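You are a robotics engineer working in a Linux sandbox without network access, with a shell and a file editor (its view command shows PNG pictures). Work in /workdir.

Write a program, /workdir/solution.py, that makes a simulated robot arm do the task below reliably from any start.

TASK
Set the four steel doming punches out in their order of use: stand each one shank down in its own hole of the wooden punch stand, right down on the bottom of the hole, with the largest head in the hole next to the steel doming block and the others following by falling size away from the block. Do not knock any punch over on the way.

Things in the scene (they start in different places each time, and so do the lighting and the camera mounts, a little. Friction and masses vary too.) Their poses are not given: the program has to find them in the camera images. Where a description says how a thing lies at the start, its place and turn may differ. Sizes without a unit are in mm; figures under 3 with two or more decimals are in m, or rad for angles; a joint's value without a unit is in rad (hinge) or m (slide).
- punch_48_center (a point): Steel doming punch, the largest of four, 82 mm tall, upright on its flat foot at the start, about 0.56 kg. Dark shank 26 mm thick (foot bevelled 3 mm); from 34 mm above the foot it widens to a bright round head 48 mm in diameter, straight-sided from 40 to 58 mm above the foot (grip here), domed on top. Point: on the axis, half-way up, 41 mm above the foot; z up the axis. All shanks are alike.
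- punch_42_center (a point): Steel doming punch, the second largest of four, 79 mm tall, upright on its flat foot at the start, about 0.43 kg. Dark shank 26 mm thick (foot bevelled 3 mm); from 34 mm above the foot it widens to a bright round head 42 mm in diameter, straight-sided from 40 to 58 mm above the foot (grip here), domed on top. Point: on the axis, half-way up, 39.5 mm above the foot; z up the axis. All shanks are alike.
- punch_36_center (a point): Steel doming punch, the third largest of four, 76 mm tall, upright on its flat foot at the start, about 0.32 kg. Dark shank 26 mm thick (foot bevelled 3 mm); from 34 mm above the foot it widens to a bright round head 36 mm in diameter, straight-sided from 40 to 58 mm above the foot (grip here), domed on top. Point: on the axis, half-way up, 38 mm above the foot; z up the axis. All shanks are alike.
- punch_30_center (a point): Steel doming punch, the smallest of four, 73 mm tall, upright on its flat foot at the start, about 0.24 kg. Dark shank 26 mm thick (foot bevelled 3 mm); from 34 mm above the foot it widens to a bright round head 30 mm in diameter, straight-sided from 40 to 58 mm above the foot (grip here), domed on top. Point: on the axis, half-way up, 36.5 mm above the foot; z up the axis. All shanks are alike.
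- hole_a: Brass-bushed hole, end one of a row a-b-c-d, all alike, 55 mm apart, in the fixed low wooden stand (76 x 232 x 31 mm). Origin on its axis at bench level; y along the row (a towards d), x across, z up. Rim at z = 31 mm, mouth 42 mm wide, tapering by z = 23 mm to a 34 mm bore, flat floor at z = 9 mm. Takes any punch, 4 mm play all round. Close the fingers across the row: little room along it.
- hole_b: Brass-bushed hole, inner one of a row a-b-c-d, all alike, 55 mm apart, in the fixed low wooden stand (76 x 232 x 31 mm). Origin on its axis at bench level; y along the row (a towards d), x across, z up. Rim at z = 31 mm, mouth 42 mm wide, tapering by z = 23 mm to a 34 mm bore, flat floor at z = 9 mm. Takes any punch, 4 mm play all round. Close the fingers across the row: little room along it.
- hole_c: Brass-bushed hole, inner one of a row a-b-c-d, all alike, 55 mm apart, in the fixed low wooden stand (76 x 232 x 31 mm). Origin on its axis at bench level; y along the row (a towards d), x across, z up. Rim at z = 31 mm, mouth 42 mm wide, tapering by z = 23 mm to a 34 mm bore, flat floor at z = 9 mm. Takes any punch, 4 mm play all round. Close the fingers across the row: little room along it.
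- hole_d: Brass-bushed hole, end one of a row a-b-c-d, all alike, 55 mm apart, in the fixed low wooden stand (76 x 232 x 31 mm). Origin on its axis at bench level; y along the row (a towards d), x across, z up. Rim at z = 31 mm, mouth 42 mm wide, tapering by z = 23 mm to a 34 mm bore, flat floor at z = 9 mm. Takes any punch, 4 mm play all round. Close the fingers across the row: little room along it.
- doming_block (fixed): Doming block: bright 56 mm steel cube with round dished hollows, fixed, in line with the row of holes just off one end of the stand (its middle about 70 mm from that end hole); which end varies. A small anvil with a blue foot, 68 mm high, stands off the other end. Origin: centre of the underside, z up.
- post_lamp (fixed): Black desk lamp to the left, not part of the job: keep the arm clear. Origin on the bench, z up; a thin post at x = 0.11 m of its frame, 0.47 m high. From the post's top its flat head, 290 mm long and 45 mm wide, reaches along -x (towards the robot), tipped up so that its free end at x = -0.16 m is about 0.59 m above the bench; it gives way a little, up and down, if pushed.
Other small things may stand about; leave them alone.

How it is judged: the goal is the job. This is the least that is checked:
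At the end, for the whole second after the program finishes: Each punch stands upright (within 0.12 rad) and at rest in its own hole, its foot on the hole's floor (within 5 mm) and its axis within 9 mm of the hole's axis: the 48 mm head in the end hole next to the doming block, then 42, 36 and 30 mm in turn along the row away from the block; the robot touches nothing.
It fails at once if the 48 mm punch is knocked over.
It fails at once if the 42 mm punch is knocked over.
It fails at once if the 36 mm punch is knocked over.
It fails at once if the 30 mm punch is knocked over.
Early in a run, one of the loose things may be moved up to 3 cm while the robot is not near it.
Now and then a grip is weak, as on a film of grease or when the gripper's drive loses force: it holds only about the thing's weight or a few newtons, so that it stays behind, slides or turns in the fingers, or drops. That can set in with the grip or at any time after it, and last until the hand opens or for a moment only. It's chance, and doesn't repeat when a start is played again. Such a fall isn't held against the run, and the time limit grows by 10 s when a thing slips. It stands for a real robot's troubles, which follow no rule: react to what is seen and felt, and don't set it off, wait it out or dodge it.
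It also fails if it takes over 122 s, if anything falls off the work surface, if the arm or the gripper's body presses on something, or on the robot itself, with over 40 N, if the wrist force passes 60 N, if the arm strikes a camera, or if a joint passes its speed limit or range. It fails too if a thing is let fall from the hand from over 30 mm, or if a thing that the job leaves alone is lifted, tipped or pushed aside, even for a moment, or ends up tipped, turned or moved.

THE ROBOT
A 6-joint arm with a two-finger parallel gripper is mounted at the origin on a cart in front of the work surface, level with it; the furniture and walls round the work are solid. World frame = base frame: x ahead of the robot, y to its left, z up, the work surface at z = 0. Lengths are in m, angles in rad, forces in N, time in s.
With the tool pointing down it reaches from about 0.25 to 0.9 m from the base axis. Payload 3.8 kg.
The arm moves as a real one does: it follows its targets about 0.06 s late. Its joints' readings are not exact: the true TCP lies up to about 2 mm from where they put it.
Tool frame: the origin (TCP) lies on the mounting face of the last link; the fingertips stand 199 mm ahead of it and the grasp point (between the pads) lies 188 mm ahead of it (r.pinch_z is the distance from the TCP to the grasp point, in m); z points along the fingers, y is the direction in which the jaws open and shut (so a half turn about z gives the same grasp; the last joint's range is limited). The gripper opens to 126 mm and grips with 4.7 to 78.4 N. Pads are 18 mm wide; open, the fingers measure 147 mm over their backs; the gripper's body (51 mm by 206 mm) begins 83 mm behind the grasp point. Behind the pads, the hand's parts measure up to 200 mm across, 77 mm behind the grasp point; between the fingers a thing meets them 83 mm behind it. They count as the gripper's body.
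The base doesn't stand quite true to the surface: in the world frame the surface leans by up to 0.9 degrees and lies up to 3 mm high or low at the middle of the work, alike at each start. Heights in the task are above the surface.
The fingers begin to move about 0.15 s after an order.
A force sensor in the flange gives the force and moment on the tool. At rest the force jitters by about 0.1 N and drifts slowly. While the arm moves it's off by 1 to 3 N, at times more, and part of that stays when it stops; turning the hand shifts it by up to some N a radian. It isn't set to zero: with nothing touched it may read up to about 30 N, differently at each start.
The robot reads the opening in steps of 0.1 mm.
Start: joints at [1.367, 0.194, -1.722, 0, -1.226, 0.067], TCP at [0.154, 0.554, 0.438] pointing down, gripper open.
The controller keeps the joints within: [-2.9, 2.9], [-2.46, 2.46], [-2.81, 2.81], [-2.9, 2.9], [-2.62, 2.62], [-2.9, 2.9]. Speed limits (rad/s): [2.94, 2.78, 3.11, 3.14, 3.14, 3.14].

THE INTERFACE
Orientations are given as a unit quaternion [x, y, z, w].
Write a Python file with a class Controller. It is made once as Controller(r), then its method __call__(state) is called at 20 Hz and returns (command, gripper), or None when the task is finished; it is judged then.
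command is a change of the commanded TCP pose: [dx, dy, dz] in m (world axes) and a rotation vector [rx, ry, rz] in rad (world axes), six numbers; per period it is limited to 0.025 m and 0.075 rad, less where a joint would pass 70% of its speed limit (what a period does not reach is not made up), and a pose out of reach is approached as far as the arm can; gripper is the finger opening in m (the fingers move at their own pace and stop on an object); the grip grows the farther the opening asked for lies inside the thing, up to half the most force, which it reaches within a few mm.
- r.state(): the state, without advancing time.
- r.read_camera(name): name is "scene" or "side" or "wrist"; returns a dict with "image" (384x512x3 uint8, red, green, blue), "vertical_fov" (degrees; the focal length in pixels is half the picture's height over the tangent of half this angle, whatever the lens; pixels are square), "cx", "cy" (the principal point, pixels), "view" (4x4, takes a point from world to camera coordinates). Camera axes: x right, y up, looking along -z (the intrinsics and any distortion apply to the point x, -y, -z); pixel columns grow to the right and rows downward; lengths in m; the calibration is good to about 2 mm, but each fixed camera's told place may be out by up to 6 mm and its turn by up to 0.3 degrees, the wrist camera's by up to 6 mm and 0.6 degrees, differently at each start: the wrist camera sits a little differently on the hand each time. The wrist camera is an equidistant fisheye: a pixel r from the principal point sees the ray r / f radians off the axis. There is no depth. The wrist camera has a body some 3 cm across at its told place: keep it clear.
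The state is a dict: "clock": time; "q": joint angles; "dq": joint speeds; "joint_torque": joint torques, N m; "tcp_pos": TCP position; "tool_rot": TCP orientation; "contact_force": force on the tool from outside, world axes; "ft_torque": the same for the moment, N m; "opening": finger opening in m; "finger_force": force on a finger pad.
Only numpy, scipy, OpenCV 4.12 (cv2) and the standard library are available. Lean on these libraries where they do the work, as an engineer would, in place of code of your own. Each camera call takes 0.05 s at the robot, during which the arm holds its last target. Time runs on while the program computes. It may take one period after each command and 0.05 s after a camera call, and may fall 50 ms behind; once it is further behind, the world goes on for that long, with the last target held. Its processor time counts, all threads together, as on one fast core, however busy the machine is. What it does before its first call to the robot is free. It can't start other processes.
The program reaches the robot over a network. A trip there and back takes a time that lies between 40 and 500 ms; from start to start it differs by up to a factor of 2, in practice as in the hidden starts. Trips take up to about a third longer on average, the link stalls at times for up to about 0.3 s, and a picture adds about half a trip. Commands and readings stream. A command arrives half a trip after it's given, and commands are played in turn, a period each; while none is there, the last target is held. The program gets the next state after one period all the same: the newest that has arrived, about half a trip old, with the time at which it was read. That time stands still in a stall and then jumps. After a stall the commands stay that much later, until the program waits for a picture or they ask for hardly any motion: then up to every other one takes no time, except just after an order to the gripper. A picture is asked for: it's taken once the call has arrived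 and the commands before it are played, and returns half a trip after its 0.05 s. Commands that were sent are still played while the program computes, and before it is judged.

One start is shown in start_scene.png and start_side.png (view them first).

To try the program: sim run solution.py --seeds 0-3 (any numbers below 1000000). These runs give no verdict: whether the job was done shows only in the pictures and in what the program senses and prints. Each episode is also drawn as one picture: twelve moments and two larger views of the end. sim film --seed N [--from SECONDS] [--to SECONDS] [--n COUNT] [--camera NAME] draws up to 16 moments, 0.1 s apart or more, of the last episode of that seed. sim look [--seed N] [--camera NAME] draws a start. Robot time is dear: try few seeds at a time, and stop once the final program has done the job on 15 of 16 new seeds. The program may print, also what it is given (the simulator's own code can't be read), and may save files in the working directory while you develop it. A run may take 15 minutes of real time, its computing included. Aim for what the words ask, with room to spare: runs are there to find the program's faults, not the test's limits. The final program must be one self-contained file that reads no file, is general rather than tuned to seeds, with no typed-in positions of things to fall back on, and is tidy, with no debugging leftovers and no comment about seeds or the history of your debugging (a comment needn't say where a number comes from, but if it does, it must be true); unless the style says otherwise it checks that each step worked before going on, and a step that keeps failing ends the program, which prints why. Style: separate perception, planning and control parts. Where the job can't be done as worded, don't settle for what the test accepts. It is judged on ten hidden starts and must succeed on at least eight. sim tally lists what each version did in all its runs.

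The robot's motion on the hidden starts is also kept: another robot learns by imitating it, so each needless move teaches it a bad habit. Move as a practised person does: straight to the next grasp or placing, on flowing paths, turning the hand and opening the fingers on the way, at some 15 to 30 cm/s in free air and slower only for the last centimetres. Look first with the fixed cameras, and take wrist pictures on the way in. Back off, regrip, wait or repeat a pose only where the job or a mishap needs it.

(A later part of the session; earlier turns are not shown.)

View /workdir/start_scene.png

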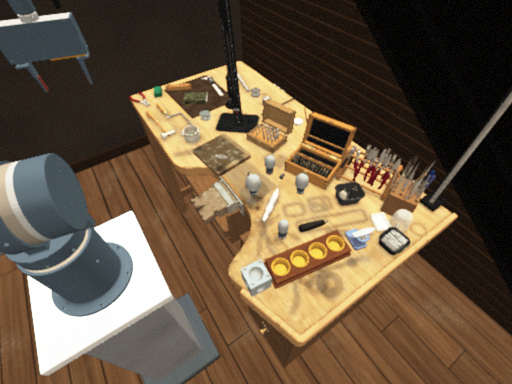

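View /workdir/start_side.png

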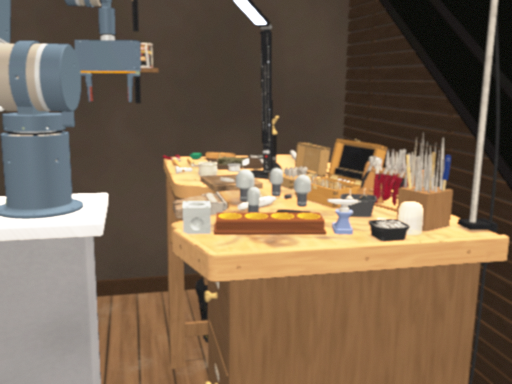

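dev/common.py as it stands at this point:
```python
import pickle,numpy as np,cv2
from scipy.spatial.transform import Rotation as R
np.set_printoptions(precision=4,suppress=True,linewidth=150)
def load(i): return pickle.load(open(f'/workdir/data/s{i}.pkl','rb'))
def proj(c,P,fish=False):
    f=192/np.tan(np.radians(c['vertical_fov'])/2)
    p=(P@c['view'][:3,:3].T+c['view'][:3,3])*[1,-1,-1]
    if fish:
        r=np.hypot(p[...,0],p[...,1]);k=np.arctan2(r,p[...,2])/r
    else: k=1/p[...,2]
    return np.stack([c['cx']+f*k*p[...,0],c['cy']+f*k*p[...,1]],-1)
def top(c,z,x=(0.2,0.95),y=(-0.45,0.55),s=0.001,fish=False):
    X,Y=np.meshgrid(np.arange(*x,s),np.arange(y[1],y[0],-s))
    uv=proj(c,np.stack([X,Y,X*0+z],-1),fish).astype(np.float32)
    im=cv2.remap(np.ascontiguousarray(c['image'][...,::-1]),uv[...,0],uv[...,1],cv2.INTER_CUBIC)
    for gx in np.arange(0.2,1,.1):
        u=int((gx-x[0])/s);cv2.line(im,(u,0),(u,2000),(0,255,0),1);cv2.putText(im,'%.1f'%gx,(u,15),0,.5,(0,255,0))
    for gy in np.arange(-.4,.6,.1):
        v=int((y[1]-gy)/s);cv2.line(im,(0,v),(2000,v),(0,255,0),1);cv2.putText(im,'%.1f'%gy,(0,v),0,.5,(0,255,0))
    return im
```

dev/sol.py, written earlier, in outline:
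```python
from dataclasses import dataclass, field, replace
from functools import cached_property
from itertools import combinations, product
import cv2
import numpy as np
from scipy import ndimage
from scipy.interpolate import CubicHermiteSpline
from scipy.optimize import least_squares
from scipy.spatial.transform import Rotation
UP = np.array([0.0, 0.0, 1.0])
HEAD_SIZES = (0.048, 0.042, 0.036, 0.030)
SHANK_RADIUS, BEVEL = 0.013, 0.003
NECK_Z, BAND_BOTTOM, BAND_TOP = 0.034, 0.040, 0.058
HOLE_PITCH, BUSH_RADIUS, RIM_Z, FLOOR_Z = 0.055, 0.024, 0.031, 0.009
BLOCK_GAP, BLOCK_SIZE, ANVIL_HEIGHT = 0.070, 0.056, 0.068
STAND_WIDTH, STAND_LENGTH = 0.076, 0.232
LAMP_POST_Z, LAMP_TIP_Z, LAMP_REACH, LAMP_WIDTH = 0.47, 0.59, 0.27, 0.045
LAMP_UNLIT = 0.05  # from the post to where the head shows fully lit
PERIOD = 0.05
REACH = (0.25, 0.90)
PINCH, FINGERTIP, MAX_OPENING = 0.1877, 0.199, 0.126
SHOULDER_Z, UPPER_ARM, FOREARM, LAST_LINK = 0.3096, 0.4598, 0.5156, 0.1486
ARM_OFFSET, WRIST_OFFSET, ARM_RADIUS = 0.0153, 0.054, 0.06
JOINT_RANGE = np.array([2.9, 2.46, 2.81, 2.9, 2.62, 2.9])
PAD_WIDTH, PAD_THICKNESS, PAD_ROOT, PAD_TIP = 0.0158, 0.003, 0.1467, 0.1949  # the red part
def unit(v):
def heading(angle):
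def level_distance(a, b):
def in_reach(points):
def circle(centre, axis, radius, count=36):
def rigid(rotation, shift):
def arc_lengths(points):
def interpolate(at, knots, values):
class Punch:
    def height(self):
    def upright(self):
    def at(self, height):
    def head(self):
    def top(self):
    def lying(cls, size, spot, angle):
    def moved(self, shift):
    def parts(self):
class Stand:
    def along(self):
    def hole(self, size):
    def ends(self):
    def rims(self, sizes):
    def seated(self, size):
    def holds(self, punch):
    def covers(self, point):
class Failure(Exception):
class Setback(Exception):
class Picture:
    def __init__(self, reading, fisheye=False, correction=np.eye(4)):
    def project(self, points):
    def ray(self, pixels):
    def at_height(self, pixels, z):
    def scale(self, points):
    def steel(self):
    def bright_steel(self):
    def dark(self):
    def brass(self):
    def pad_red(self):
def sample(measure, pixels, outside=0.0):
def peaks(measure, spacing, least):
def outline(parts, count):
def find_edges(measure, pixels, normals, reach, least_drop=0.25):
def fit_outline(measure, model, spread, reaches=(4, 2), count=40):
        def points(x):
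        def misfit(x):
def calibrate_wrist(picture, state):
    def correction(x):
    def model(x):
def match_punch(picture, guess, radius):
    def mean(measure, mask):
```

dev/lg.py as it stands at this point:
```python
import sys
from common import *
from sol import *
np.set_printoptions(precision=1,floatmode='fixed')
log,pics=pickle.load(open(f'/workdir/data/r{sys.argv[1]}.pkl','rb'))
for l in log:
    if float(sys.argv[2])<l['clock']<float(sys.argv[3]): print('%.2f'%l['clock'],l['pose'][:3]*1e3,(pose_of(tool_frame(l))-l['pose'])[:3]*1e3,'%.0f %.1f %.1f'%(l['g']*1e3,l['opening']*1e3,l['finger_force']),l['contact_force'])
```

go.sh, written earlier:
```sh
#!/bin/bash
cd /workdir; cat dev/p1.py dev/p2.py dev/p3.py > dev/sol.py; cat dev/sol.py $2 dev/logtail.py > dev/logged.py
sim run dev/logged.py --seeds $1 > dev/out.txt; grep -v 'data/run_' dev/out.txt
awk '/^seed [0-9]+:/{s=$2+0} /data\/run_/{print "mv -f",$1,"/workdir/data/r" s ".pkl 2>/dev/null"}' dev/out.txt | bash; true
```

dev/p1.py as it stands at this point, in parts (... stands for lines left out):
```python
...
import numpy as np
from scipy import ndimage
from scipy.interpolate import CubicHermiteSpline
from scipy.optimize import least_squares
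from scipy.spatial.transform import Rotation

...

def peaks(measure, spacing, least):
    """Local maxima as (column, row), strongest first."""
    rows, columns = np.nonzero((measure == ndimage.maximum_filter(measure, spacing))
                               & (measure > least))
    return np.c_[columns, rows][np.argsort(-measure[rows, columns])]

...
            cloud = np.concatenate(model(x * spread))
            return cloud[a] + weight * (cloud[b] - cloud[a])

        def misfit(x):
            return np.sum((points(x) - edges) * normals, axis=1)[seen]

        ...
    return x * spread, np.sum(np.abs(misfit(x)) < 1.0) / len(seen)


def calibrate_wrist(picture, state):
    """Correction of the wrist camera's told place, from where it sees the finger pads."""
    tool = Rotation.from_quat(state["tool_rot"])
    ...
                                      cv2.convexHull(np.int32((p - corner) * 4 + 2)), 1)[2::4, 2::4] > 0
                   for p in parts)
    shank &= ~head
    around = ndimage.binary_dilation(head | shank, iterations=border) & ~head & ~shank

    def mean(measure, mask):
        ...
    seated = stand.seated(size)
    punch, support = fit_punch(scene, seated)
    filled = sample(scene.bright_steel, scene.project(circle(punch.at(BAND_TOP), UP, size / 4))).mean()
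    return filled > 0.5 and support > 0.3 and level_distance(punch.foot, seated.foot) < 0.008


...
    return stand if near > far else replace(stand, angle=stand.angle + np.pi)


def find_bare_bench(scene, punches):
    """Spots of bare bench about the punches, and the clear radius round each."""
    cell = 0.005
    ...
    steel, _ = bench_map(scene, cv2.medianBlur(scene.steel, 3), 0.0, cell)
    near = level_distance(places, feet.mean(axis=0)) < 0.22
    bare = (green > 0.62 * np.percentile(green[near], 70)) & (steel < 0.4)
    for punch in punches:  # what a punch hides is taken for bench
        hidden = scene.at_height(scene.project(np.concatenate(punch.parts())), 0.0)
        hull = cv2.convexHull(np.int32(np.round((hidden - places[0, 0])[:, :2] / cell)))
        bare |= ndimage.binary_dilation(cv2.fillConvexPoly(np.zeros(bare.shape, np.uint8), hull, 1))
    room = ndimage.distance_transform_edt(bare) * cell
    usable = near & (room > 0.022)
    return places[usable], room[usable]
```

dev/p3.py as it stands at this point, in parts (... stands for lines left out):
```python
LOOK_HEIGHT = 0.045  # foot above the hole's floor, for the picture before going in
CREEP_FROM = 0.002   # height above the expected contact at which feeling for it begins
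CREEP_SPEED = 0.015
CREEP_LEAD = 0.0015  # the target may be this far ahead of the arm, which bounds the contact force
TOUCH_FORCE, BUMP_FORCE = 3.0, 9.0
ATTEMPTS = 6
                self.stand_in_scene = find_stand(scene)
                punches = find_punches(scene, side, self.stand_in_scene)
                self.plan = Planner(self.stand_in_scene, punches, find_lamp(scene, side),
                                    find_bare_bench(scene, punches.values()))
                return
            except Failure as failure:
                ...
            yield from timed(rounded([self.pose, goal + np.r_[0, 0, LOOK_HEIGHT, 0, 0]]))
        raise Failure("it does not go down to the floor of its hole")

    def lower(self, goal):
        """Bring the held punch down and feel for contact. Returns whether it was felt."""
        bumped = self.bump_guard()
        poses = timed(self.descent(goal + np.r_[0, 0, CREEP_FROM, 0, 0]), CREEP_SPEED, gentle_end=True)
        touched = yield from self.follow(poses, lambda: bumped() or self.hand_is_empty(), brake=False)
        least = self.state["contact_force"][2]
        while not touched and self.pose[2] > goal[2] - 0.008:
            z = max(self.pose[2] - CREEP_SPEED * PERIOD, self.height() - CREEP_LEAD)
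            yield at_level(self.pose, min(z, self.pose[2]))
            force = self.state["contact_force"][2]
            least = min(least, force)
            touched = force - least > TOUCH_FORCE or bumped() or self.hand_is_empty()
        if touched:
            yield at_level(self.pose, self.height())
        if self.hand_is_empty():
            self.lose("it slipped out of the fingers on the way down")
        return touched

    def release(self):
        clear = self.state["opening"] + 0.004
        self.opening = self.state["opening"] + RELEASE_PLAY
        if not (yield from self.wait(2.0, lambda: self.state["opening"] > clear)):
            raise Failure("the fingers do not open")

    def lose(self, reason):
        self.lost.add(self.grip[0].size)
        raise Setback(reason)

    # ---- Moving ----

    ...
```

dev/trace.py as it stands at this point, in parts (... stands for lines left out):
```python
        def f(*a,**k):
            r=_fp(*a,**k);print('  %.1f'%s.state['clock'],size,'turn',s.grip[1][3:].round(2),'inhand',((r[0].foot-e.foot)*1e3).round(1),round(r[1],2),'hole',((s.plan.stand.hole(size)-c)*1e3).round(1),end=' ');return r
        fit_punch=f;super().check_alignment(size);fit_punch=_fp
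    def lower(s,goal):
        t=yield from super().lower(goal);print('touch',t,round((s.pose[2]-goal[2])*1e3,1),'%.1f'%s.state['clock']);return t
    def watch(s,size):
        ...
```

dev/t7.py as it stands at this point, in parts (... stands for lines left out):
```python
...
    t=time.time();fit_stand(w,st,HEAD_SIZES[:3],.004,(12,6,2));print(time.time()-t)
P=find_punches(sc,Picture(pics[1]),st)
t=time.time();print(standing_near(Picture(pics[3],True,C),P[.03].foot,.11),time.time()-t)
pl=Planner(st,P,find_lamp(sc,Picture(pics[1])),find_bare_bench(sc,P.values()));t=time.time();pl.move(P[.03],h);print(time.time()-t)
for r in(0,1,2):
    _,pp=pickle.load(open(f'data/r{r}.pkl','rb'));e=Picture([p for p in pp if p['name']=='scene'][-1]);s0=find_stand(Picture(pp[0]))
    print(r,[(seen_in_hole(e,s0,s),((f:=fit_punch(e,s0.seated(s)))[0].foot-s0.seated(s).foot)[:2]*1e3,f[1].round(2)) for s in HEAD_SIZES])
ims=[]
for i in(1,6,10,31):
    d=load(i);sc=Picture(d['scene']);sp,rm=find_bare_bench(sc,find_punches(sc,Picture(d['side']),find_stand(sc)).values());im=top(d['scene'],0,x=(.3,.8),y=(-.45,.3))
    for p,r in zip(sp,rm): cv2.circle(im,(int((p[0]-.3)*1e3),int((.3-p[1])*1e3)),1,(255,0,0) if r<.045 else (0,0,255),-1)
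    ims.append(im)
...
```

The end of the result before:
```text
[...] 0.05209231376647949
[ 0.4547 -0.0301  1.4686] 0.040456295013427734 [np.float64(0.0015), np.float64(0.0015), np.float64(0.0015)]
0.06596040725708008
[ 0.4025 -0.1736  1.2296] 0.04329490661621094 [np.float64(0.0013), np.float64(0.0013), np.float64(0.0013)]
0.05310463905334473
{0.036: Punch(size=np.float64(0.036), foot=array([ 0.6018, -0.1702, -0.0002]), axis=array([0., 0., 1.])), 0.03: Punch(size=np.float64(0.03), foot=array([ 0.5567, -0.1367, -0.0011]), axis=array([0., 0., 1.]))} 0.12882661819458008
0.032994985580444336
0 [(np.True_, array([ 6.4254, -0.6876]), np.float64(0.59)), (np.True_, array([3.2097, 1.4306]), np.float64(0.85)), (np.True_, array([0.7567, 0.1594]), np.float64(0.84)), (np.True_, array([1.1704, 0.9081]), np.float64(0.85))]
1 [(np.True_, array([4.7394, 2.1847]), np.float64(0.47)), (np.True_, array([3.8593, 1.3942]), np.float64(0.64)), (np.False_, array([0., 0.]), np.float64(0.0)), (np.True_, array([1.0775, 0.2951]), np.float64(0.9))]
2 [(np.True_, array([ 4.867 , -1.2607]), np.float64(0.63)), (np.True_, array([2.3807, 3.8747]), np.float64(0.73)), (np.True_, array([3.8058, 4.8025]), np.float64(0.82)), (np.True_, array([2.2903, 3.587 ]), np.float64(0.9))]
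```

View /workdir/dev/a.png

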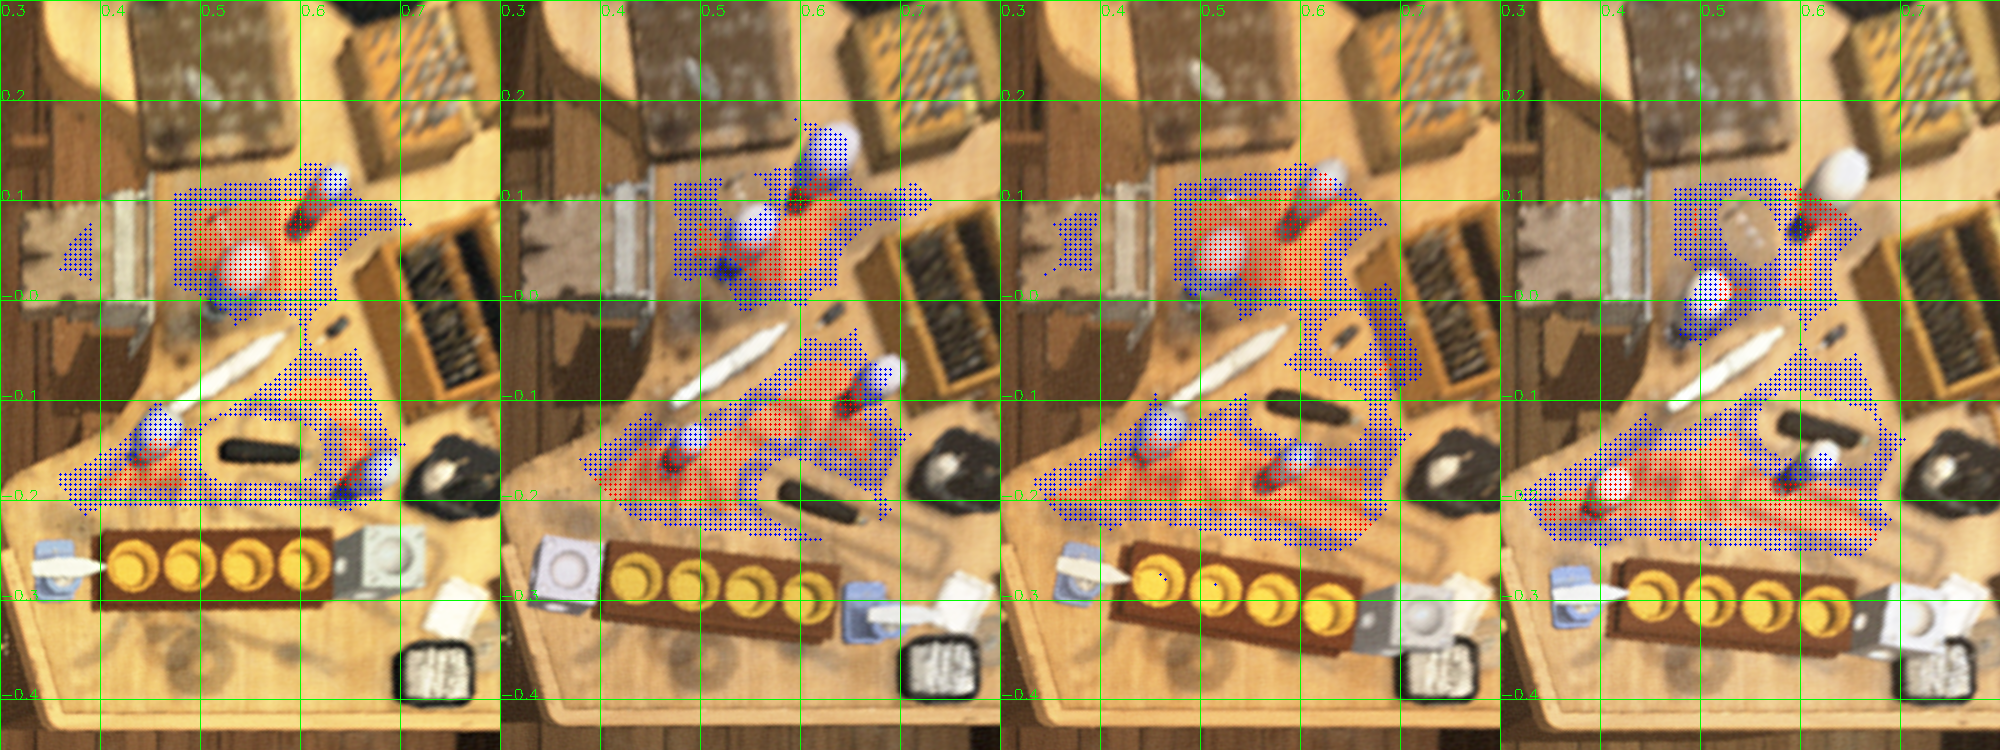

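```bash
cd /workdir; python3 - <<'E'
s=open('dev/p1.py').read()
a=s.index('        def misfit(x):');b=s.index('def calibrate_wrist')
s=s[:a]+'''        now = points(x)
        edges, seen = find_edges(measure, now, normals, reach)
        misfit = np.r_[np.sum((now - edges) * normals, axis=1)[seen], 0.4 * x]
        slope = approx_fprime(x, lambda x: np.sum(points(x) * normals, axis=1), 1e-3)
        slope = np.r_[slope[seen], 0.4 * np.eye(len(x))]
        step = least_squares(lambda dx: misfit + slope @ dx, 0 * x, lambda dx: slope.copy(),
                             loss="cauchy", f_scale=reach / 3, max_nfev=10, ftol=1e-3)
        x = x + step.x
    return x * spread, np.sum(np.abs(step.fun[:-len(x)]) < 1.0) / len(seen)


'''+s[b:]
s=s.replace("import least_squares","import approx_fprime, least_squares")
s=s.replace('''(measure == ndimage.maximum_filter(measure, spacing))
''','''(measure == cv2.dilate(measure, np.ones((spacing, spacing))))
''')
s=s.replace("ndimage.binary_dilation(head | shank, iterations=border) & ~head & ~shank","ndimage.binary_dilation(head | shank, iterations=border) ^ (head | shank)")
s=s.replace("level_distance(punch.foot, seated.foot) < 0.008","level_distance(punch.foot, seated.foot) < 0.012")
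a=s.index('def find_bare_bench');b=s.index('    for punch in punches:  # what')
s=s[:a]+'''def find_bare_bench(scene, stand, punches):
    """Spots of bare bench between the punches and the stand, and the clear radius round each."""
    cell = 0.004
    green, places = bench_map(scene, scene.green, 0.0, cell)
    steel, _ = bench_map(scene, scene.steel, 0.0, cell)
    glint, _ = bench_map(scene, scene.blue - cv2.medianBlur(scene.blue, 5), 0.0, cell)

    def area(points, margin):
        hull = cv2.convexHull(np.int32(np.round((np.array(points) - places[0, 0])[:, :2] / cell)))
        return ndimage.binary_dilation(cv2.fillConvexPoly(np.zeros(green.shape, np.uint8), hull, 1),
                                       iterations=round(margin / cell))

    near = area([p.foot for p in punches] + [stand.hole(size) for size in HEAD_SIZES], 0.016)
    bare = (green > 0.62 * np.percentile(green[near], 70)) & (steel < 0.45) & (glint < 30)
    for punch in punches:  # what a punch hides is taken for bench
        bare |= area(scene.at_height(scene.project(np.concatenate(punch.parts())), 0.0), 0.008)
'''+s[s.index("    room = ndimage.distance_transform_edt"):]
open('dev/p1.py','w').write(s)
s=open('dev/p3.py').read()
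s=s.replace("find_bare_bench(scene, punches","find_bare_bench(scene, self.stand_in_scene, punches")
a=s.index("    def lower(");b=s.index("    def release")
s=s[:a]+'''    def lower(self, goal):
        """Bring the held punch down and feel for contact. Returns whether it was felt."""
        bumped, was_weak = self.bump_guard(), False
        path = self.descent(goal + np.r_[0, 0, CREEP_FROM, 0, 0])
        for pose in timed(path, CREEP_SPEED, gentle_end=True):
            # A grip that is firm again may hold the punch lower than before: feel from there on.
            if bumped() or self.hand_is_empty() or (
                    was_weak and not self.grip_is_weak() and level_distance(pose, goal) < 0.002):
                break
            was_weak |= self.grip_is_weak()
            yield pose

        least = self.state["contact_force"][2]
        for _ in range(round(10 / PERIOD)):
            force = self.state["contact_force"][2]
            least = min(least, force)
            if force - least > TOUCH_FORCE or bumped() or self.hand_is_empty():
                yield at_level(self.pose, min(self.height(), self.pose[2] + 0.005))
                if self.hand_is_empty():
                    self.lose("it slipped out of the fingers on the way down")
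                return True
            if self.pose[2] < goal[2] - 0.008:
                break
            z = max(self.pose[2] - CREEP_SPEED * PERIOD, self.height() - CREEP_LEAD)
            yield at_level(self.pose, min(z, self.pose[2]))
        return False

'''+s[b:]
s=s.replace("CREEP_LEAD = 0.0015 ","CREEP_LEAD = 0.0018 ")
open('dev/p3.py','w').write(s)
E
cat dev/p1.py dev/p2.py dev/p3.py > dev/sol.py
sed -i 's/find_bare_bench(sc,P/find_bare_bench(sc,st,P/; s/find_bare_bench(sc,find_p/find_bare_bench(sc,find_stand(sc),find_p/' dev/t7.py; python3 dev/t7.py | cut -c1-150
cat > dev/t8.py <<'E'
from common import *
from sol import *
import glob
for i in range(len(glob.glob('data/s[0-9]*.pkl'))):
    d=load(i);sc=Picture(d['scene']);sd=Picture(d['side']);st=find_stand(sc);P=find_punches(sc,sd,st);C=calibrate_wrist(Picture(d['wrist'],True),d['state'])
    ok=all(.37<p.foot[0]<.68 and -.25<p.foot[1]<.14 for p in P.values())
    pl=Planner(st,P,find_lamp(sc,sd),find_bare_bench(sc,st,P.values()));pose=pose_of(tool_frame(d['state']));o=[];room=1;hand=1
    for s in pl.order():
        p=P[s];m=pl.move(p,pose);a=pl.route(pose,at_level(m.grasp,p.top+HOVER),s+JAW_PLAY);b=pl.route(m.grasp,m.place+[0,0,.045,0,0],s,p)
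        room=min(room,arm_room(a,pl.lamp),arm_room(b,pl.lamp));hand=min(hand,pl.hand_room(m.grasp[None],s+JAW_PLAY,s)[0]);o.append('%.1f/%.2f'%(m.grasp[3]-pl.row_yaw(),m.grasp[4]));pose=m.place;P[s]=st.seated(s)
    print(i,ok,round(st.angle,1),(C[:3,3]*1e3).round(1),len(pl.spots),'lamp %.0f hand %.0f'%(room*1e3,hand*1e3),*o)
E
python3 dev/t8.py; dev/go.sh 1-3 dev/trace.py
```

```text
[-1.6788 -0.4843 -2.3272] 0.03182172775268555 [np.float64(-0.0019), np.float64(-0.0019), np.float64(-0.0019)]
0.027714014053344727
[-0.3017 -0.4866 -0.128 ] 0.027578353881835938 [np.float64(-0.0001), np.float64(-0.0001), np.float64(-0.0001)]
0.022634267807006836
[-0.555  -0.1979 -1.6999] 0.028410673141479492 [np.float64(-0.0017), np.float64(-0.0017), np.float64(-0.0017)]
0.020884037017822266
[ 0.4547 -0.03    1.4691] 0.03051304817199707 [np.float64(0.0015), np.float64(0.0015), np.float64(0.0015)]
0.0253598690032959
[ 0.4022 -0.1734  1.2299] 0.02956414222717285 [np.float64(0.0013), np.float64(0.0013), np.float64(0.0013)]
0.02299332618713379
{0.036: Punch(size=np.float64(0.036), foot=array([ 0.6018, -0.1702, -0.0002]), axis=array([0., 0., 1.])), 0.03: Punch(size=np.float64(0.03), foot=arra
0.03468728065490723
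0 [(np.True_, array([ 6.4243, -0.6884]), np.float64(0.59)), (np.True_, array([3.2098, 1.4302]), np.float64(0.85)), (np.True_, array([0.7568, 0.1592]),
1 [(np.True_, array([4.7381, 2.1833]), np.float64(0.47)), (np.True_, array([3.8584, 1.3936]), np.float64(0.64)), (np.False_, array([0., 0.]), np.float
2 [(np.True_, array([ 4.8663, -1.2613]), np.float64(0.63)), (np.True_, array([2.3811, 3.8742]), np.float64(0.73)), (np.True_, array([3.8068, 4.7935]),
0 True 3.1 [ 2.6  3.3 -0.2] 1964 lamp 33 hand 18 0.0/0.00 0.0/0.00 0.0/0.00 0.0/0.35
1 True 3.1 [-4.1  2.4  0.3] 1627 lamp 16 hand 13 0.2/0.20 -0.6/0.00 0.0/0.00 0.0/0.00
2 True 3.0 [0.8 4.1 2.3] 1792 lamp 25 hand 21 0.0/0.00 0.0/0.00 0.0/0.00 0.0/0.35
3 True 3.1 [ 0.7  0.1 -1.9] 1414 lamp 28 hand 17 0.0/0.20 0.0/0.00 0.0/0.00 0.0/0.00
4 True 3.0 [-0.2 -2.9  4.8] 1691 lamp 26 hand 17 0.0/0.00 0.0/0.00 0.4/0.35 0.0/0.00
5 True -0.1 [ 1.3 -5.   2.1] 1399 lamp 15 hand 17 0.0/0.00 0.0/0.00 0.2/0.20 0.0/0.00
6 True -0.1 [ 2.1  1.2 -3.5] 2071 lamp 38 hand 25 0.0/0.35 0.0/0.00 0.0/0.00 0.0/0.00
7 True 3.0 [-2.4 -0.4 -0.7] 1171 lamp 21 hand 15 0.0/0.00 0.0/0.00 0.0/0.00 0.0/0.00
8 True -0.0 [-1.8  1.4 -0.4] 1370 lamp 20 hand 33 0.0/0.00 0.0/0.20 0.0/0.00 0.0/0.00
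9 True -0.0 [ 2.5  1.1 -1.3] 1883 lamp 18 hand 55 0.0/0.00 0.0/0.00 0.0/0.00 0.0/0.00
10 True 3.0 [-3.2  2.5  4.3] 1878 lamp 24 hand 48 0.0/0.00 0.2/0.20 0.0/0.00 0.0/0.00
11 True 3.1 [0.8 3.9 3.7] 1451 lamp 40 hand 15 -0.6/0.00 0.0/0.00 0.0/0.35 0.0/0.00
12 True 3.0 [ 0.3 -0.9 -3.7] 1320 lamp 16 hand 35 0.0/0.00 0.0/0.00 0.0/0.00 0.2/0.20
13 True 3.0 [ 2.8  1.  -2.1] 1590 lamp 31 hand 13 0.0/0.00 0.0/0.35 0.0/0.00 -0.8/0.00
14 True -0.0 [2.1 2.7 0.2] 1794 lamp 30 hand 12 -0.8/0.00 0.0/0.00 0.0/0.00 0.0/0.20
15 True -0.2 [-4.9 -0.4 -3.2] 1244 lamp 19 hand 13 0.0/0.00 0.0/0.00 0.0/0.35 0.0/0.00
16 True 3.0 [-0.9  3.7 -1.8] 1729 lamp 14 hand 17 0.0/0.00 0.0/0.00 0.2/0.00 0.0/0.35
17 True -0.1 [-0.4 -2.4 -4.3] 1737 lamp 21 hand 21 0.0/0.00 0.0/0.20 0.0/0.00 0.0/0.00
18 True -0.2 [ 1.5  4.3 -2.5] 1479 lamp 14 hand 30 0.0/0.00 0.0/0.00 0.0/0.00 0.0/0.00
19 True -0.2 [-2.2  1.6  0.8] 1325 lamp 14 hand 23 0.0/0.00 0.0/0.20 0.0/0.00 0.0/0.00
20 True -0.1 [ 0.7 -0.1 -1.7] 1734 lamp 10 hand 13 0.0/0.00 0.2/0.20 0.0/0.00 0.0/0.00
21 True -0.2 [-0.5 -1.6 -1.5] 1634 lamp 14 hand 17 0.0/0.00 0.0/0.35 0.0/0.00 0.0/0.00
22 True -0.1 [0.7 1.7 2.8] 2186 lamp 29 hand 19 0.0/0.00 0.0/0.00 0.0/0.00 0.0/0.35
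23 True 3.0 [ 0.8  2.2 -3.9] 1393 lamp 22 hand 17 0.0/0.00 0.0/0.00 0.0/0.00 0.0/0.35
24 True 3.1 [-4.2 -5.   1.1] 1384 lamp 34 hand 15 0.0/0.00 0.0/0.00 0.0/0.20 -0.4/0.00
25 True -0.1 [-3.2  2.8  0.8] 1978 lamp 15 hand 16 0.4/0.00 0.0/0.35 0.0/0.00 0.0/0.00
26 True 3.1 [-0.4  4.6  0.3] 1701 lamp 17 hand 24 0.0/0.00 0.0/0.00 0.0/0.00 0.0/0.20
27 True 3.0 [ 2.9 -0.8  2.5] 1592 lamp 12 hand 41 0.0/0.00 0.0/0.00 0.0/0.00 0.0/0.20
28 True 2.9 [-2.4 -2.6  1.9] 1002 lamp 25 hand 17 0.0/0.20 0.0/0.00 0.0/0.00 -1.2/0.00
29 True 3.0 [ 0.5  4.  -1.5] 1285 lamp 31 hand 38 0.0/0.00 0.0/0.00 0.0/0.00 0.0/0.00
30 True -0.1 [1.  3.1 3.8] 1379 lamp 47 hand 13 0.0/0.00 0.0/0.00 0.0/0.00 0.0/0.00
31 True 3.1 [ 3.6 -3.5 -0.7] 2231 lamp 15 hand 24 0.0/0.00 0.0/0.00 0.0/0.00 0.4/0.20
32 True -0.1 [ 0.2 -0.1 -2. ] 1366 lamp 20 hand 20 0.0/0.00 0.0/0.00 0.0/0.35 0.0/0.00
33 True 3.0 [ 1.  -5.8  0.3] 1797 lamp 38 hand 13 0.0/0.00 0.0/0.35 0.0/0.00 -0.6/0.00
34 True -0.1 [-2.9  3.9  0.6] 1875 lamp 28 hand 27 0.0/0.00 0.0/0.35 0.0/0.00 0.0/0.00
35 True 3.0 [1.6 2.3 5.3] 1996 lamp 27 hand 36 0.0/0.00 0.0/0.00 0.0/0.35 0.0/0.00
36 True 3.0 [ 2.5 -0.9  2.9] 1415 lamp 18 hand 14 0.0/0.20 0.0/0.00 0.0/0.00 0.0/0.00
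37 True 3.1 [-1.5  1.3  4.4] 1841 lamp 19 hand 23 0.0/0.00 0.0/0.00 0.0/0.00 0.0/0.35
38 True -0.1 [ 1.3  3.2 -0.5] 1819 lamp 14 hand 28 0.0/0.00 0.6/0.20 0.0/0.00 0.0/0.00
39 True -0.1 [ 2.8 -2.8  0.2] 1910 lamp 28 hand 11 0.0/0.00 0.0/0.00 0.0/0.00 0.0/0.35
seed 1: ran (29.95 s, 0.43 s of it while the program computed)
  peaks (forces smoothed over 0.04 s; joint_speed as a share of its limit): {'wrist_N': 26.79, 'joint_speed': 0.4}
  printed:
      7.2 0.03 turn [0.21 0.2 ] inhand [ 0.2 -3.4  6.4] 0.79 hole [-2.5  0.6  0.2] touch True -1.7 8.5
      14.0 0.036 turn [-0.99  0.  ] inhand [ 2.9 -3.7  9.2] 0.81 hole [0.4 0.2 0. ] touch True -3.2 15.4
      19.8 0.042 turn [0.01 0.  ] inhand [-0.3 -1.9  5.8] 0.82 hole [0. 0. 0.] touch True -1.4 21.0
      26.4 0.048 turn [0.01 0.  ] inhand [0.6 1.  4.6] 0.77 hole [0. 0. 0.] touch True -0.2 27.6
    Done: all four punches stand in their holes.
seed 2: ran (36.46 s, 0.48 s of it while the program computed)
  peaks (forces smoothed over 0.04 s; joint_speed as a share of its limit): {'wrist_N': 19.89, 'joint_speed': 0.29}
  printed:
      7.3 0.03 turn [-0.18  0.  ] inhand [-1.7 -3.5  5.7] 0.72 hole [ 3.2 -4.  -0.6] touch True -1.9 8.8
    touch False -8.2 13.6
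    13.9 s, 36 mm punch: the grip went weak, so it was set down to be gripped afresh
      17.2 0.036 turn [-0.18  0.  ] inhand [-0.  -1.7  6. ] 0.8 hole [ 0.2 -0.1  0.7] touch True -1.7 18.6
      24.4 0.042 turn [-0.18  0.  ] inhand [-0.9 -2.4 -1.3] 0.8 hole [0. 0. 0.] touch True -3.2 25.9
      32.4 0.048 turn [-0.18  0.35] inhand [ 1.4 -1.9  7.4] 0.88 hole [0. 0. 0.] touch True -2.0 33.9
    Done: all four punches stand in their holes.
seed 3: ran (29.29 s, 0.53 s of it while the program computed)
  peaks (forces smoothed over 0.04 s; joint_speed as a share of its limit): {'wrist_N': 30.59, 'joint_speed': 0.28}
  printed:
      7.5 0.03 turn [-0.07  0.2 ] inhand [-0.2 -3.9  4.1] 0.8 hole [-0.6 -0.3 -0.2] touch True -3.7 8.9
      12.9 0.036 turn [-0.07  0.  ] inhand [-2.1 -2.4  4.8] 0.77 hole [0.5 0.2 0.1] touch True -1.4 14.2
      19.7 0.042 turn [-0.07  0.  ] inhand [-1.7 -2.9  5.4] 0.8 hole [0. 0. 0.] touch True -0.5 20.8
      25.7 0.048 turn [-0.07  0.  ] inhand [-0.4 -2.7  4.5] 0.76 hole [0. 0. 0.] touch True -1.5 26.9
    Done: all four punches stand in their holes.
seed 1 drawn, picture: /workdir/pics/film_49_1.png
seed 2 drawn, picture: /workdir/pics/film_49_2.png
seed 3 drawn, picture: /workdir/pics/film_49_3.png
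3 run
```

View /workdir/pics/film_49_2.png

```bash
cd /workdir; python3 dev/lg.py 2 11.2 14.2; python3 dev/lg.py 3 7.9 9.3
```

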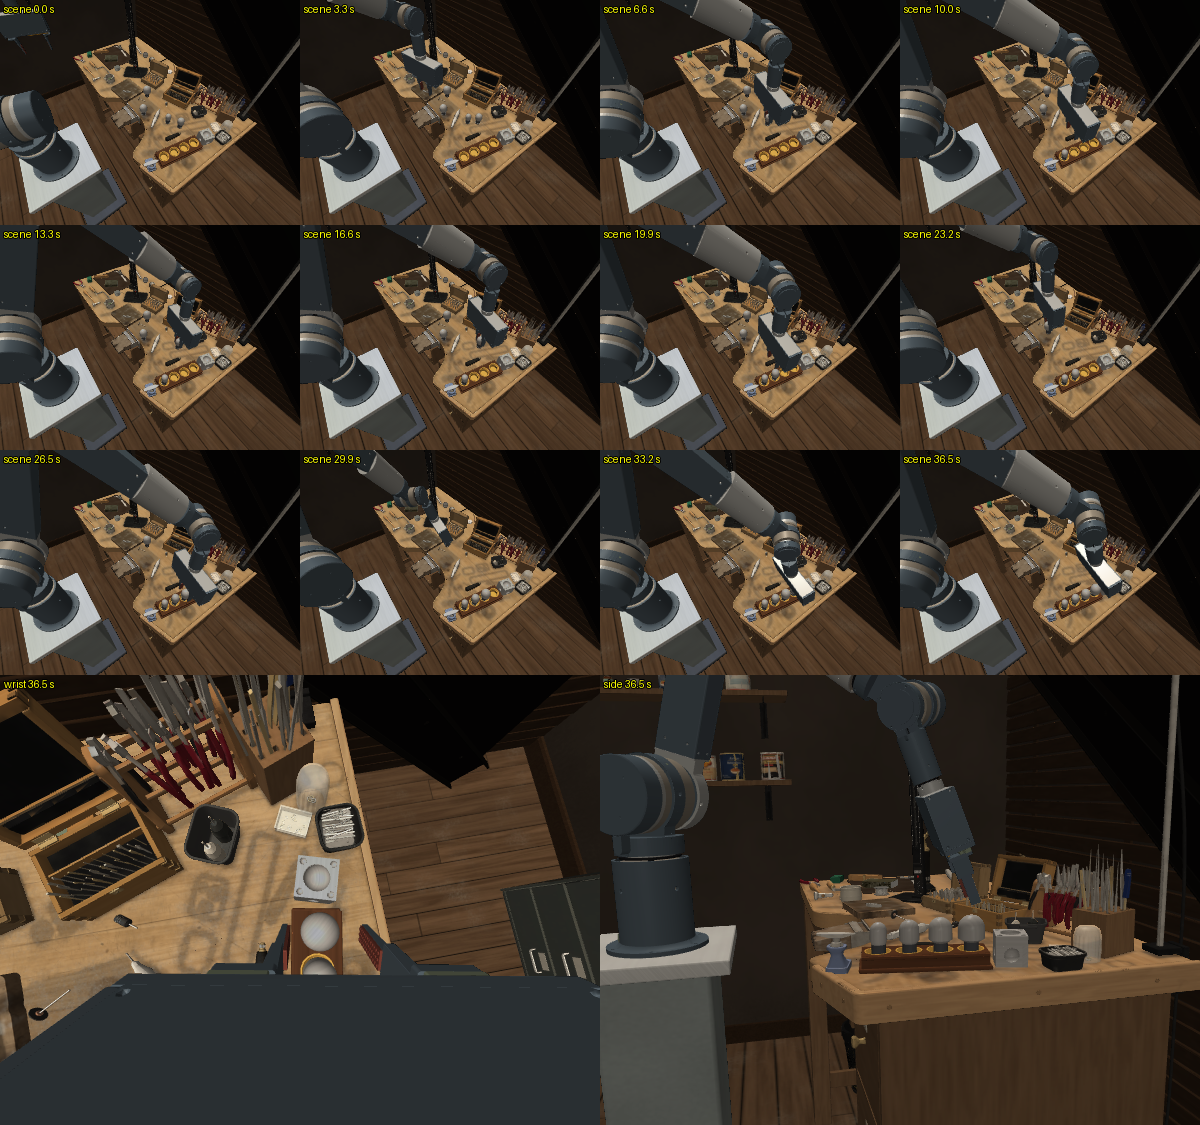

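```text
11.22 [ 600.9 -169.7   49.7] [-1.3  2.6 11.3] 60 60.0 0.0 [-3.6 -3.1 -6.2]
11.28 [ 600.9 -169.7   47.3] [-1.4  2.6  8.5] 60 60.0 0.0 [-3.5 -1.7 -5.5]
11.32 [ 600.9 -169.7   45.4] [-0.9  2.3  6.9] 32 60.0 0.0 [-3.8 -3.3 -6.2]
11.38 [ 600.9 -169.7   44.2] [-0.2  1.8  5.7] 32 60.0 0.0 [-3.7 -3.4 -6.0]
11.43 [ 600.9 -169.7   43.8] [0.4 1.3 4.3] 32 60.0 0.0 [-3.6 -2.7 -5.6]
11.47 [ 600.9 -169.7   43.8] [0.7 1.0 2.9] 32 60.0 0.0 [-3.5 -3.3 -5.6]
11.53 [ 600.9 -169.7   43.8] [0.7 0.8 1.8] 32 60.0 0.0 [-3.3 -3.0 -6.3]
11.57 [ 600.9 -169.7   43.8] [0.6 0.7 1.1] 32 56.4 0.0 [-3.3 -2.9 -6.1]
11.62 [ 600.9 -169.7   43.8] [0.5 0.7 1.0] 32 47.7 0.0 [-3.2 -2.5 -6.0]
11.68 [ 600.9 -169.7   43.8] [0.5 0.6 1.0] 32 38.3 0.0 [-3.8 -2.9 -5.9]
11.72 [ 600.9 -169.7   43.8] [0.5 0.6 1.0] 32 35.1 39.2 [-3.3 -2.4 -4.5]
11.78 [ 600.9 -169.7   43.8] [0.5 0.6 1.0] 32 35.1 39.2 [-3.2 -2.2 -5.0]
11.82 [ 600.9 -169.7   44.6] [0.5 0.6 0.2] 32 35.1 39.2 [-3.2 -2.5 -5.0]
11.88 [ 600.9 -169.7   47.0] [ 0.5  0.6 -2.1] 32 35.1 39.2 [-2.9 -2.3 -5.0]
11.93 [ 600.9 -169.7   48.1] [ 0.5  0.6 -3.3] 32 35.5 12.1 [-3.2 -3.1 -5.7]
11.97 [ 600.9 -169.7   47.1] [ 0.5  0.6 -2.3] 32 35.4 9.2 [-2.8 -2.6 -5.8]
12.03 [ 600.9 -169.7   45.8] [ 0.5  0.6 -1.0] 32 35.4 8.9 [-2.9 -2.6 -5.8]
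12.07 [ 600.9 -169.7   45.1] [ 0.5  0.5 -0.2] 32 35.4 8.8 [-2.8 -2.0 -6.0]
12.12 [ 600.9 -169.7   44.3] [0.5 0.3 0.5] 32 35.4 8.8 [-3.1 -2.2 -6.9]
12.18 [ 600.9 -169.7   43.6] [0.5 0.2 1.3] 32 35.4 8.8 [-3.1 -1.9 -6.7]
12.22 [ 600.9 -169.7   42.8] [0.5 0.2 2.0] 32 35.4 8.8 [-3.1 -2.2 -6.9]
12.28 [ 600.9 -169.7   42.1] [0.5 0.2 2.8] 32 35.4 8.8 [-3.3 -2.2 -6.6]
12.32 [ 600.9 -169.7   42.1] [0.5 0.2 2.8] 32 35.4 8.8 [-3.2 -2.1 -6.7]
12.38 [ 600.9 -169.7   42.1] [0.5 0.2 2.8] 32 35.4 8.8 [-3.1 -2.0 -6.8]
12.43 [ 600.9 -169.7   42.1] [0.5 0.2 2.8] 32 35.4 8.8 [-3.0 -1.9 -6.9]
12.47 [ 600.9 -169.7   42.1] [0.5 0.2 2.8] 32 35.4 8.8 [-3.3 -2.1 -6.7]
12.53 [ 600.9 -169.7   42.1] [0.5 0.2 2.8] 32 35.4 8.8 [-3.0 -2.2 -6.5]
12.57 [ 600.9 -169.7   42.1] [0.5 0.2 2.8] 32 35.4 8.8 [-3.0 -2.1 -6.6]
12.62 [ 600.9 -169.7   42.1] [0.5 0.2 2.8] 32 35.4 8.8 [-3.1 -2.0 -6.6]
12.68 [ 600.9 -169.7   42.1] [0.8 0.2 2.8] 32 35.4 8.8 [-3.5 -2.3 -5.8]
12.72 [ 600.9 -169.7   42.1] [1.0 0.1 2.8] 32 35.4 8.8 [-3.4 -2.4 -5.4]
12.78 [ 600.9 -169.7   42.0] [1.0 0.1 2.8] 32 35.4 8.8 [-3.4 -2.1 -5.2]
12.82 [ 600.9 -169.7   41.8] [0.9 0.2 2.8] 32 35.4 8.8 [-3.5 -2.8 -4.7]
12.88 [ 600.9 -169.7   41.7] [0.8 0.2 2.8] 32 35.4 8.8 [-3.4 -2.9 -5.0]
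12.93 [ 600.9 -169.7   41.6] [0.8 0.2 2.8] 32 35.4 8.8 [-3.3 -3.0 -4.6]
12.97 [ 600.9 -169.7   41.1] [0.7 0.2 2.8] 32 35.4 8.8 [-3.4 -2.8 -4.8]
13.03 [ 600.9 -169.7   40.6] [0.6 0.2 2.8] 32 35.4 8.8 [-3.2 -2.8 -4.7]
13.07 [ 600.9 -169.7   40.2] [0.5 0.2 2.8] 32 35.4 8.8 [-3.0 -3.2 -4.7]
13.12 [ 600.9 -169.7   39.8] [0.5 0.2 2.8] 32 35.4 8.8 [-3.3 -2.9 -4.8]
13.18 [ 600.9 -169.7   39.3] [0.6 0.2 2.8] 32 35.4 8.8 [-3.5 -3.2 -4.7]
13.22 [ 600.9 -169.7   38.8] [0.6 0.2 2.8] 32 35.4 8.8 [-3.7 -3.1 -4.9]
13.28 [ 600.9 -169.7   38.3] [0.7 0.2 2.8] 32 35.4 8.8 [-3.5 -2.7 -4.5]
13.32 [ 600.9 -169.7   37.9] [0.8 0.2 2.8] 32 35.4 8.8 [-3.3 -3.2 -4.6]
13.38 [ 600.9 -169.7   37.3] [0.6 0.2 2.8] 32 35.4 8.8 [-3.0 -3.3 -5.0]
13.43 [ 600.9 -169.7   36.6] [0.3 0.3 2.8] 32 35.4 8.8 [-3.5 -3.7 -4.9]
13.47 [ 600.9 -169.7   36.1] [0.2 0.3 2.8] 32 35.4 8.8 [-3.4 -3.4 -5.0]
13.53 [ 600.9 -169.7   35.6] [0.2 0.3 2.8] 32 35.4 8.8 [-3.6 -3.3 -4.6]
13.57 [ 600.9 -169.7   35.6] [0.3 0.3 2.3] 55 35.4 8.8 [-3.7 -3.4 -5.0]
13.62 [ 600.9 -169.7   35.6] [0.3 0.3 1.7] 55 35.3 8.8 [-3.3 -3.3 -4.8]
13.68 [ 600.9 -169.7   35.6] [0.3 0.3 1.2] 55 35.3 8.8 [-2.8 -3.2 -4.9]
13.72 [ 600.9 -169.7   35.6] [0.3 0.3 0.8] 55 35.3 8.8 [-3.1 -3.3 -5.4]
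13.78 [ 600.9 -169.7   35.6] [0.3 0.3 0.8] 55 35.3 8.8 [-2.7 -3.0 -5.4]
13.82 [ 600.9 -169.7   35.6] [0.2 0.3 0.8] 55 38.9 0.0 [-3.1 -3.0 -6.1]
13.88 [ 600.9 -169.7   36.4] [ 0.3  0.3 -0.1] 55 47.5 0.0 [-3.1 -2.7 -6.0]
13.93 [ 600.9 -169.6   38.9] [ 0.3  0.2 -2.5] 55 52.6 0.0 [-2.6 -2.6 -6.0]
13.97 [ 601.0 -169.6   42.3] [ 0.2  0.2 -5.9] 55 54.5 0.0 [-2.9 -2.9 -6.2]
14.03 [ 601.0 -169.6   46.5] [  0.2   0.2 -10.1] 55 55.1 0.0 [-3.0 -2.6 -6.0]
14.07 [ 601.0 -169.5   51.5] [  0.2   0.1 -15.2] 55 55.3 0.0 [-2.9 -2.8 -5.9]
14.12 [ 601.0 -169.5   57.7] [ -0.3   0.2 -20.7] 55 55.4 0.0 [-2.3 -2.8 -7.2]
14.18 [ 601.0 -169.4   65.2] [ -2.1   0.5 -25.8] 55 55.4 0.0 [-2.8 -2.8 -7.1]
7.91 [ 399.3 -299.1   74.5] [ 2.7 -1.5 20.6] 26 29.2 39.2 [ 2.4 -3.2 -0.1]
7.96 [ 399.3 -299.1   70.8] [ 2.5 -1.3 18.2] 26 29.2 39.2 [ 2.4 -2.9 -1.0]
8.01 [ 399.3 -299.1   67.7] [ 1.4 -0.4 14.1] 26 29.2 39.2 [ 2.4 -2.9 -1.9]
8.06 [ 399.3 -299.1   65.1] [ 0.0  0.7 10.1] 26 29.2 39.2 [ 2.1 -2.8 -2.7]
8.11 [ 399.3 -299.1   63.0] [-0.8  1.3  7.2] 26 29.2 39.2 [ 2.0 -2.8 -2.2]
8.16 [ 399.3 -299.1   61.3] [-0.9  1.4  5.3] 26 29.2 39.2 [ 2.0 -2.5 -3.2]
8.20 [ 399.3 -299.1   60.3] [-0.7  1.2  4.4] 26 29.2 39.2 [ 1.9 -2.9 -2.7]
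8.26 [ 399.3 -299.1   59.8] [-0.1  0.8  3.0] 26 29.2 39.2 [ 1.6 -2.3 -2.1]
8.31 [ 399.3 -299.1   59.1] [0.3 0.6 2.7] 26 29.2 39.2 [ 2.1 -2.7 -1.9]
8.35 [ 399.3 -299.1   58.3] [0.4 0.4 2.9] 26 29.2 39.2 [ 2.5 -2.8 -2.0]
8.40 [ 399.3 -299.1   57.8] [0.6 0.4 3.0] 26 29.2 39.2 [ 2.2 -3.0 -1.8]
8.46 [ 399.3 -299.1   57.4] [0.8 0.2 3.0] 26 29.2 39.2 [ 1.9 -2.7 -1.7]
8.50 [ 399.3 -299.1   57.1] [0.9 0.1 3.0] 26 29.2 39.2 [ 1.9 -2.7 -2.1]
8.55 [ 399.3 -299.1   56.5] [0.8 0.2 3.0] 26 29.2 39.2 [ 2.1 -2.8 -2.4]
8.61 [ 399.3 -299.1   55.9] [0.7 0.3 3.0] 26 29.2 39.2 [ 2.4 -2.5 -2.5]
8.66 [ 399.3 -299.1   55.4] [0.7 0.3 3.0] 26 29.2 39.2 [ 2.2 -2.1 -2.2]
8.70 [ 399.3 -299.1   55.0] [0.7 0.3 3.0] 26 29.2 39.2 [ 2.1 -2.3 -2.1]
8.76 [ 399.3 -299.1   54.3] [0.7 0.3 3.0] 26 29.2 39.2 [ 2.1 -2.0 -2.0]
8.81 [ 399.3 -299.1   53.7] [0.6 0.3 3.0] 26 29.2 39.2 [ 2.2 -2.6 -2.1]
8.86 [ 399.3 -299.1   53.2] [0.6 0.4 3.0] 26 29.2 39.2 [ 2.3 -2.4 -2.2]
8.91 [ 399.3 -299.1   54.6] [0.8 0.2 1.2] 26 29.2 39.2 [ 0.9 -1.1 11.0]
8.95 [ 399.3 -299.1   54.6] [1.1 0.0 1.1] 49 29.2 39.2 [-1.2  0.7 27.3]
9.01 [ 399.3 -299.1   54.6] [ 1.3 -0.1  1.1] 49 29.2 39.2 [-1.3  0.8 30.7]
9.06 [ 399.3 -299.1   54.6] [ 1.3 -0.1  1.1] 49 29.2 39.2 [-1.4  0.8 30.8]
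9.11 [ 399.3 -299.1   54.6] [ 1.3 -0.1  1.1] 49 29.2 39.2 [-1.4  1.1 30.8]
9.15 [ 399.3 -299.1   54.6] [ 1.3 -0.1  1.1] 49 29.2 39.2 [-1.3  0.6 30.9]
9.21 [ 399.3 -299.1   55.4] [ 0.8  0.2 -0.2] 49 35.4 0.0 [ 2.0 -2.5  0.9]
9.25 [ 399.3 -299.1   57.8] [ 0.7  0.3 -2.7] 49 42.6 0.0 [ 1.0 -1.8 -0.2]
```

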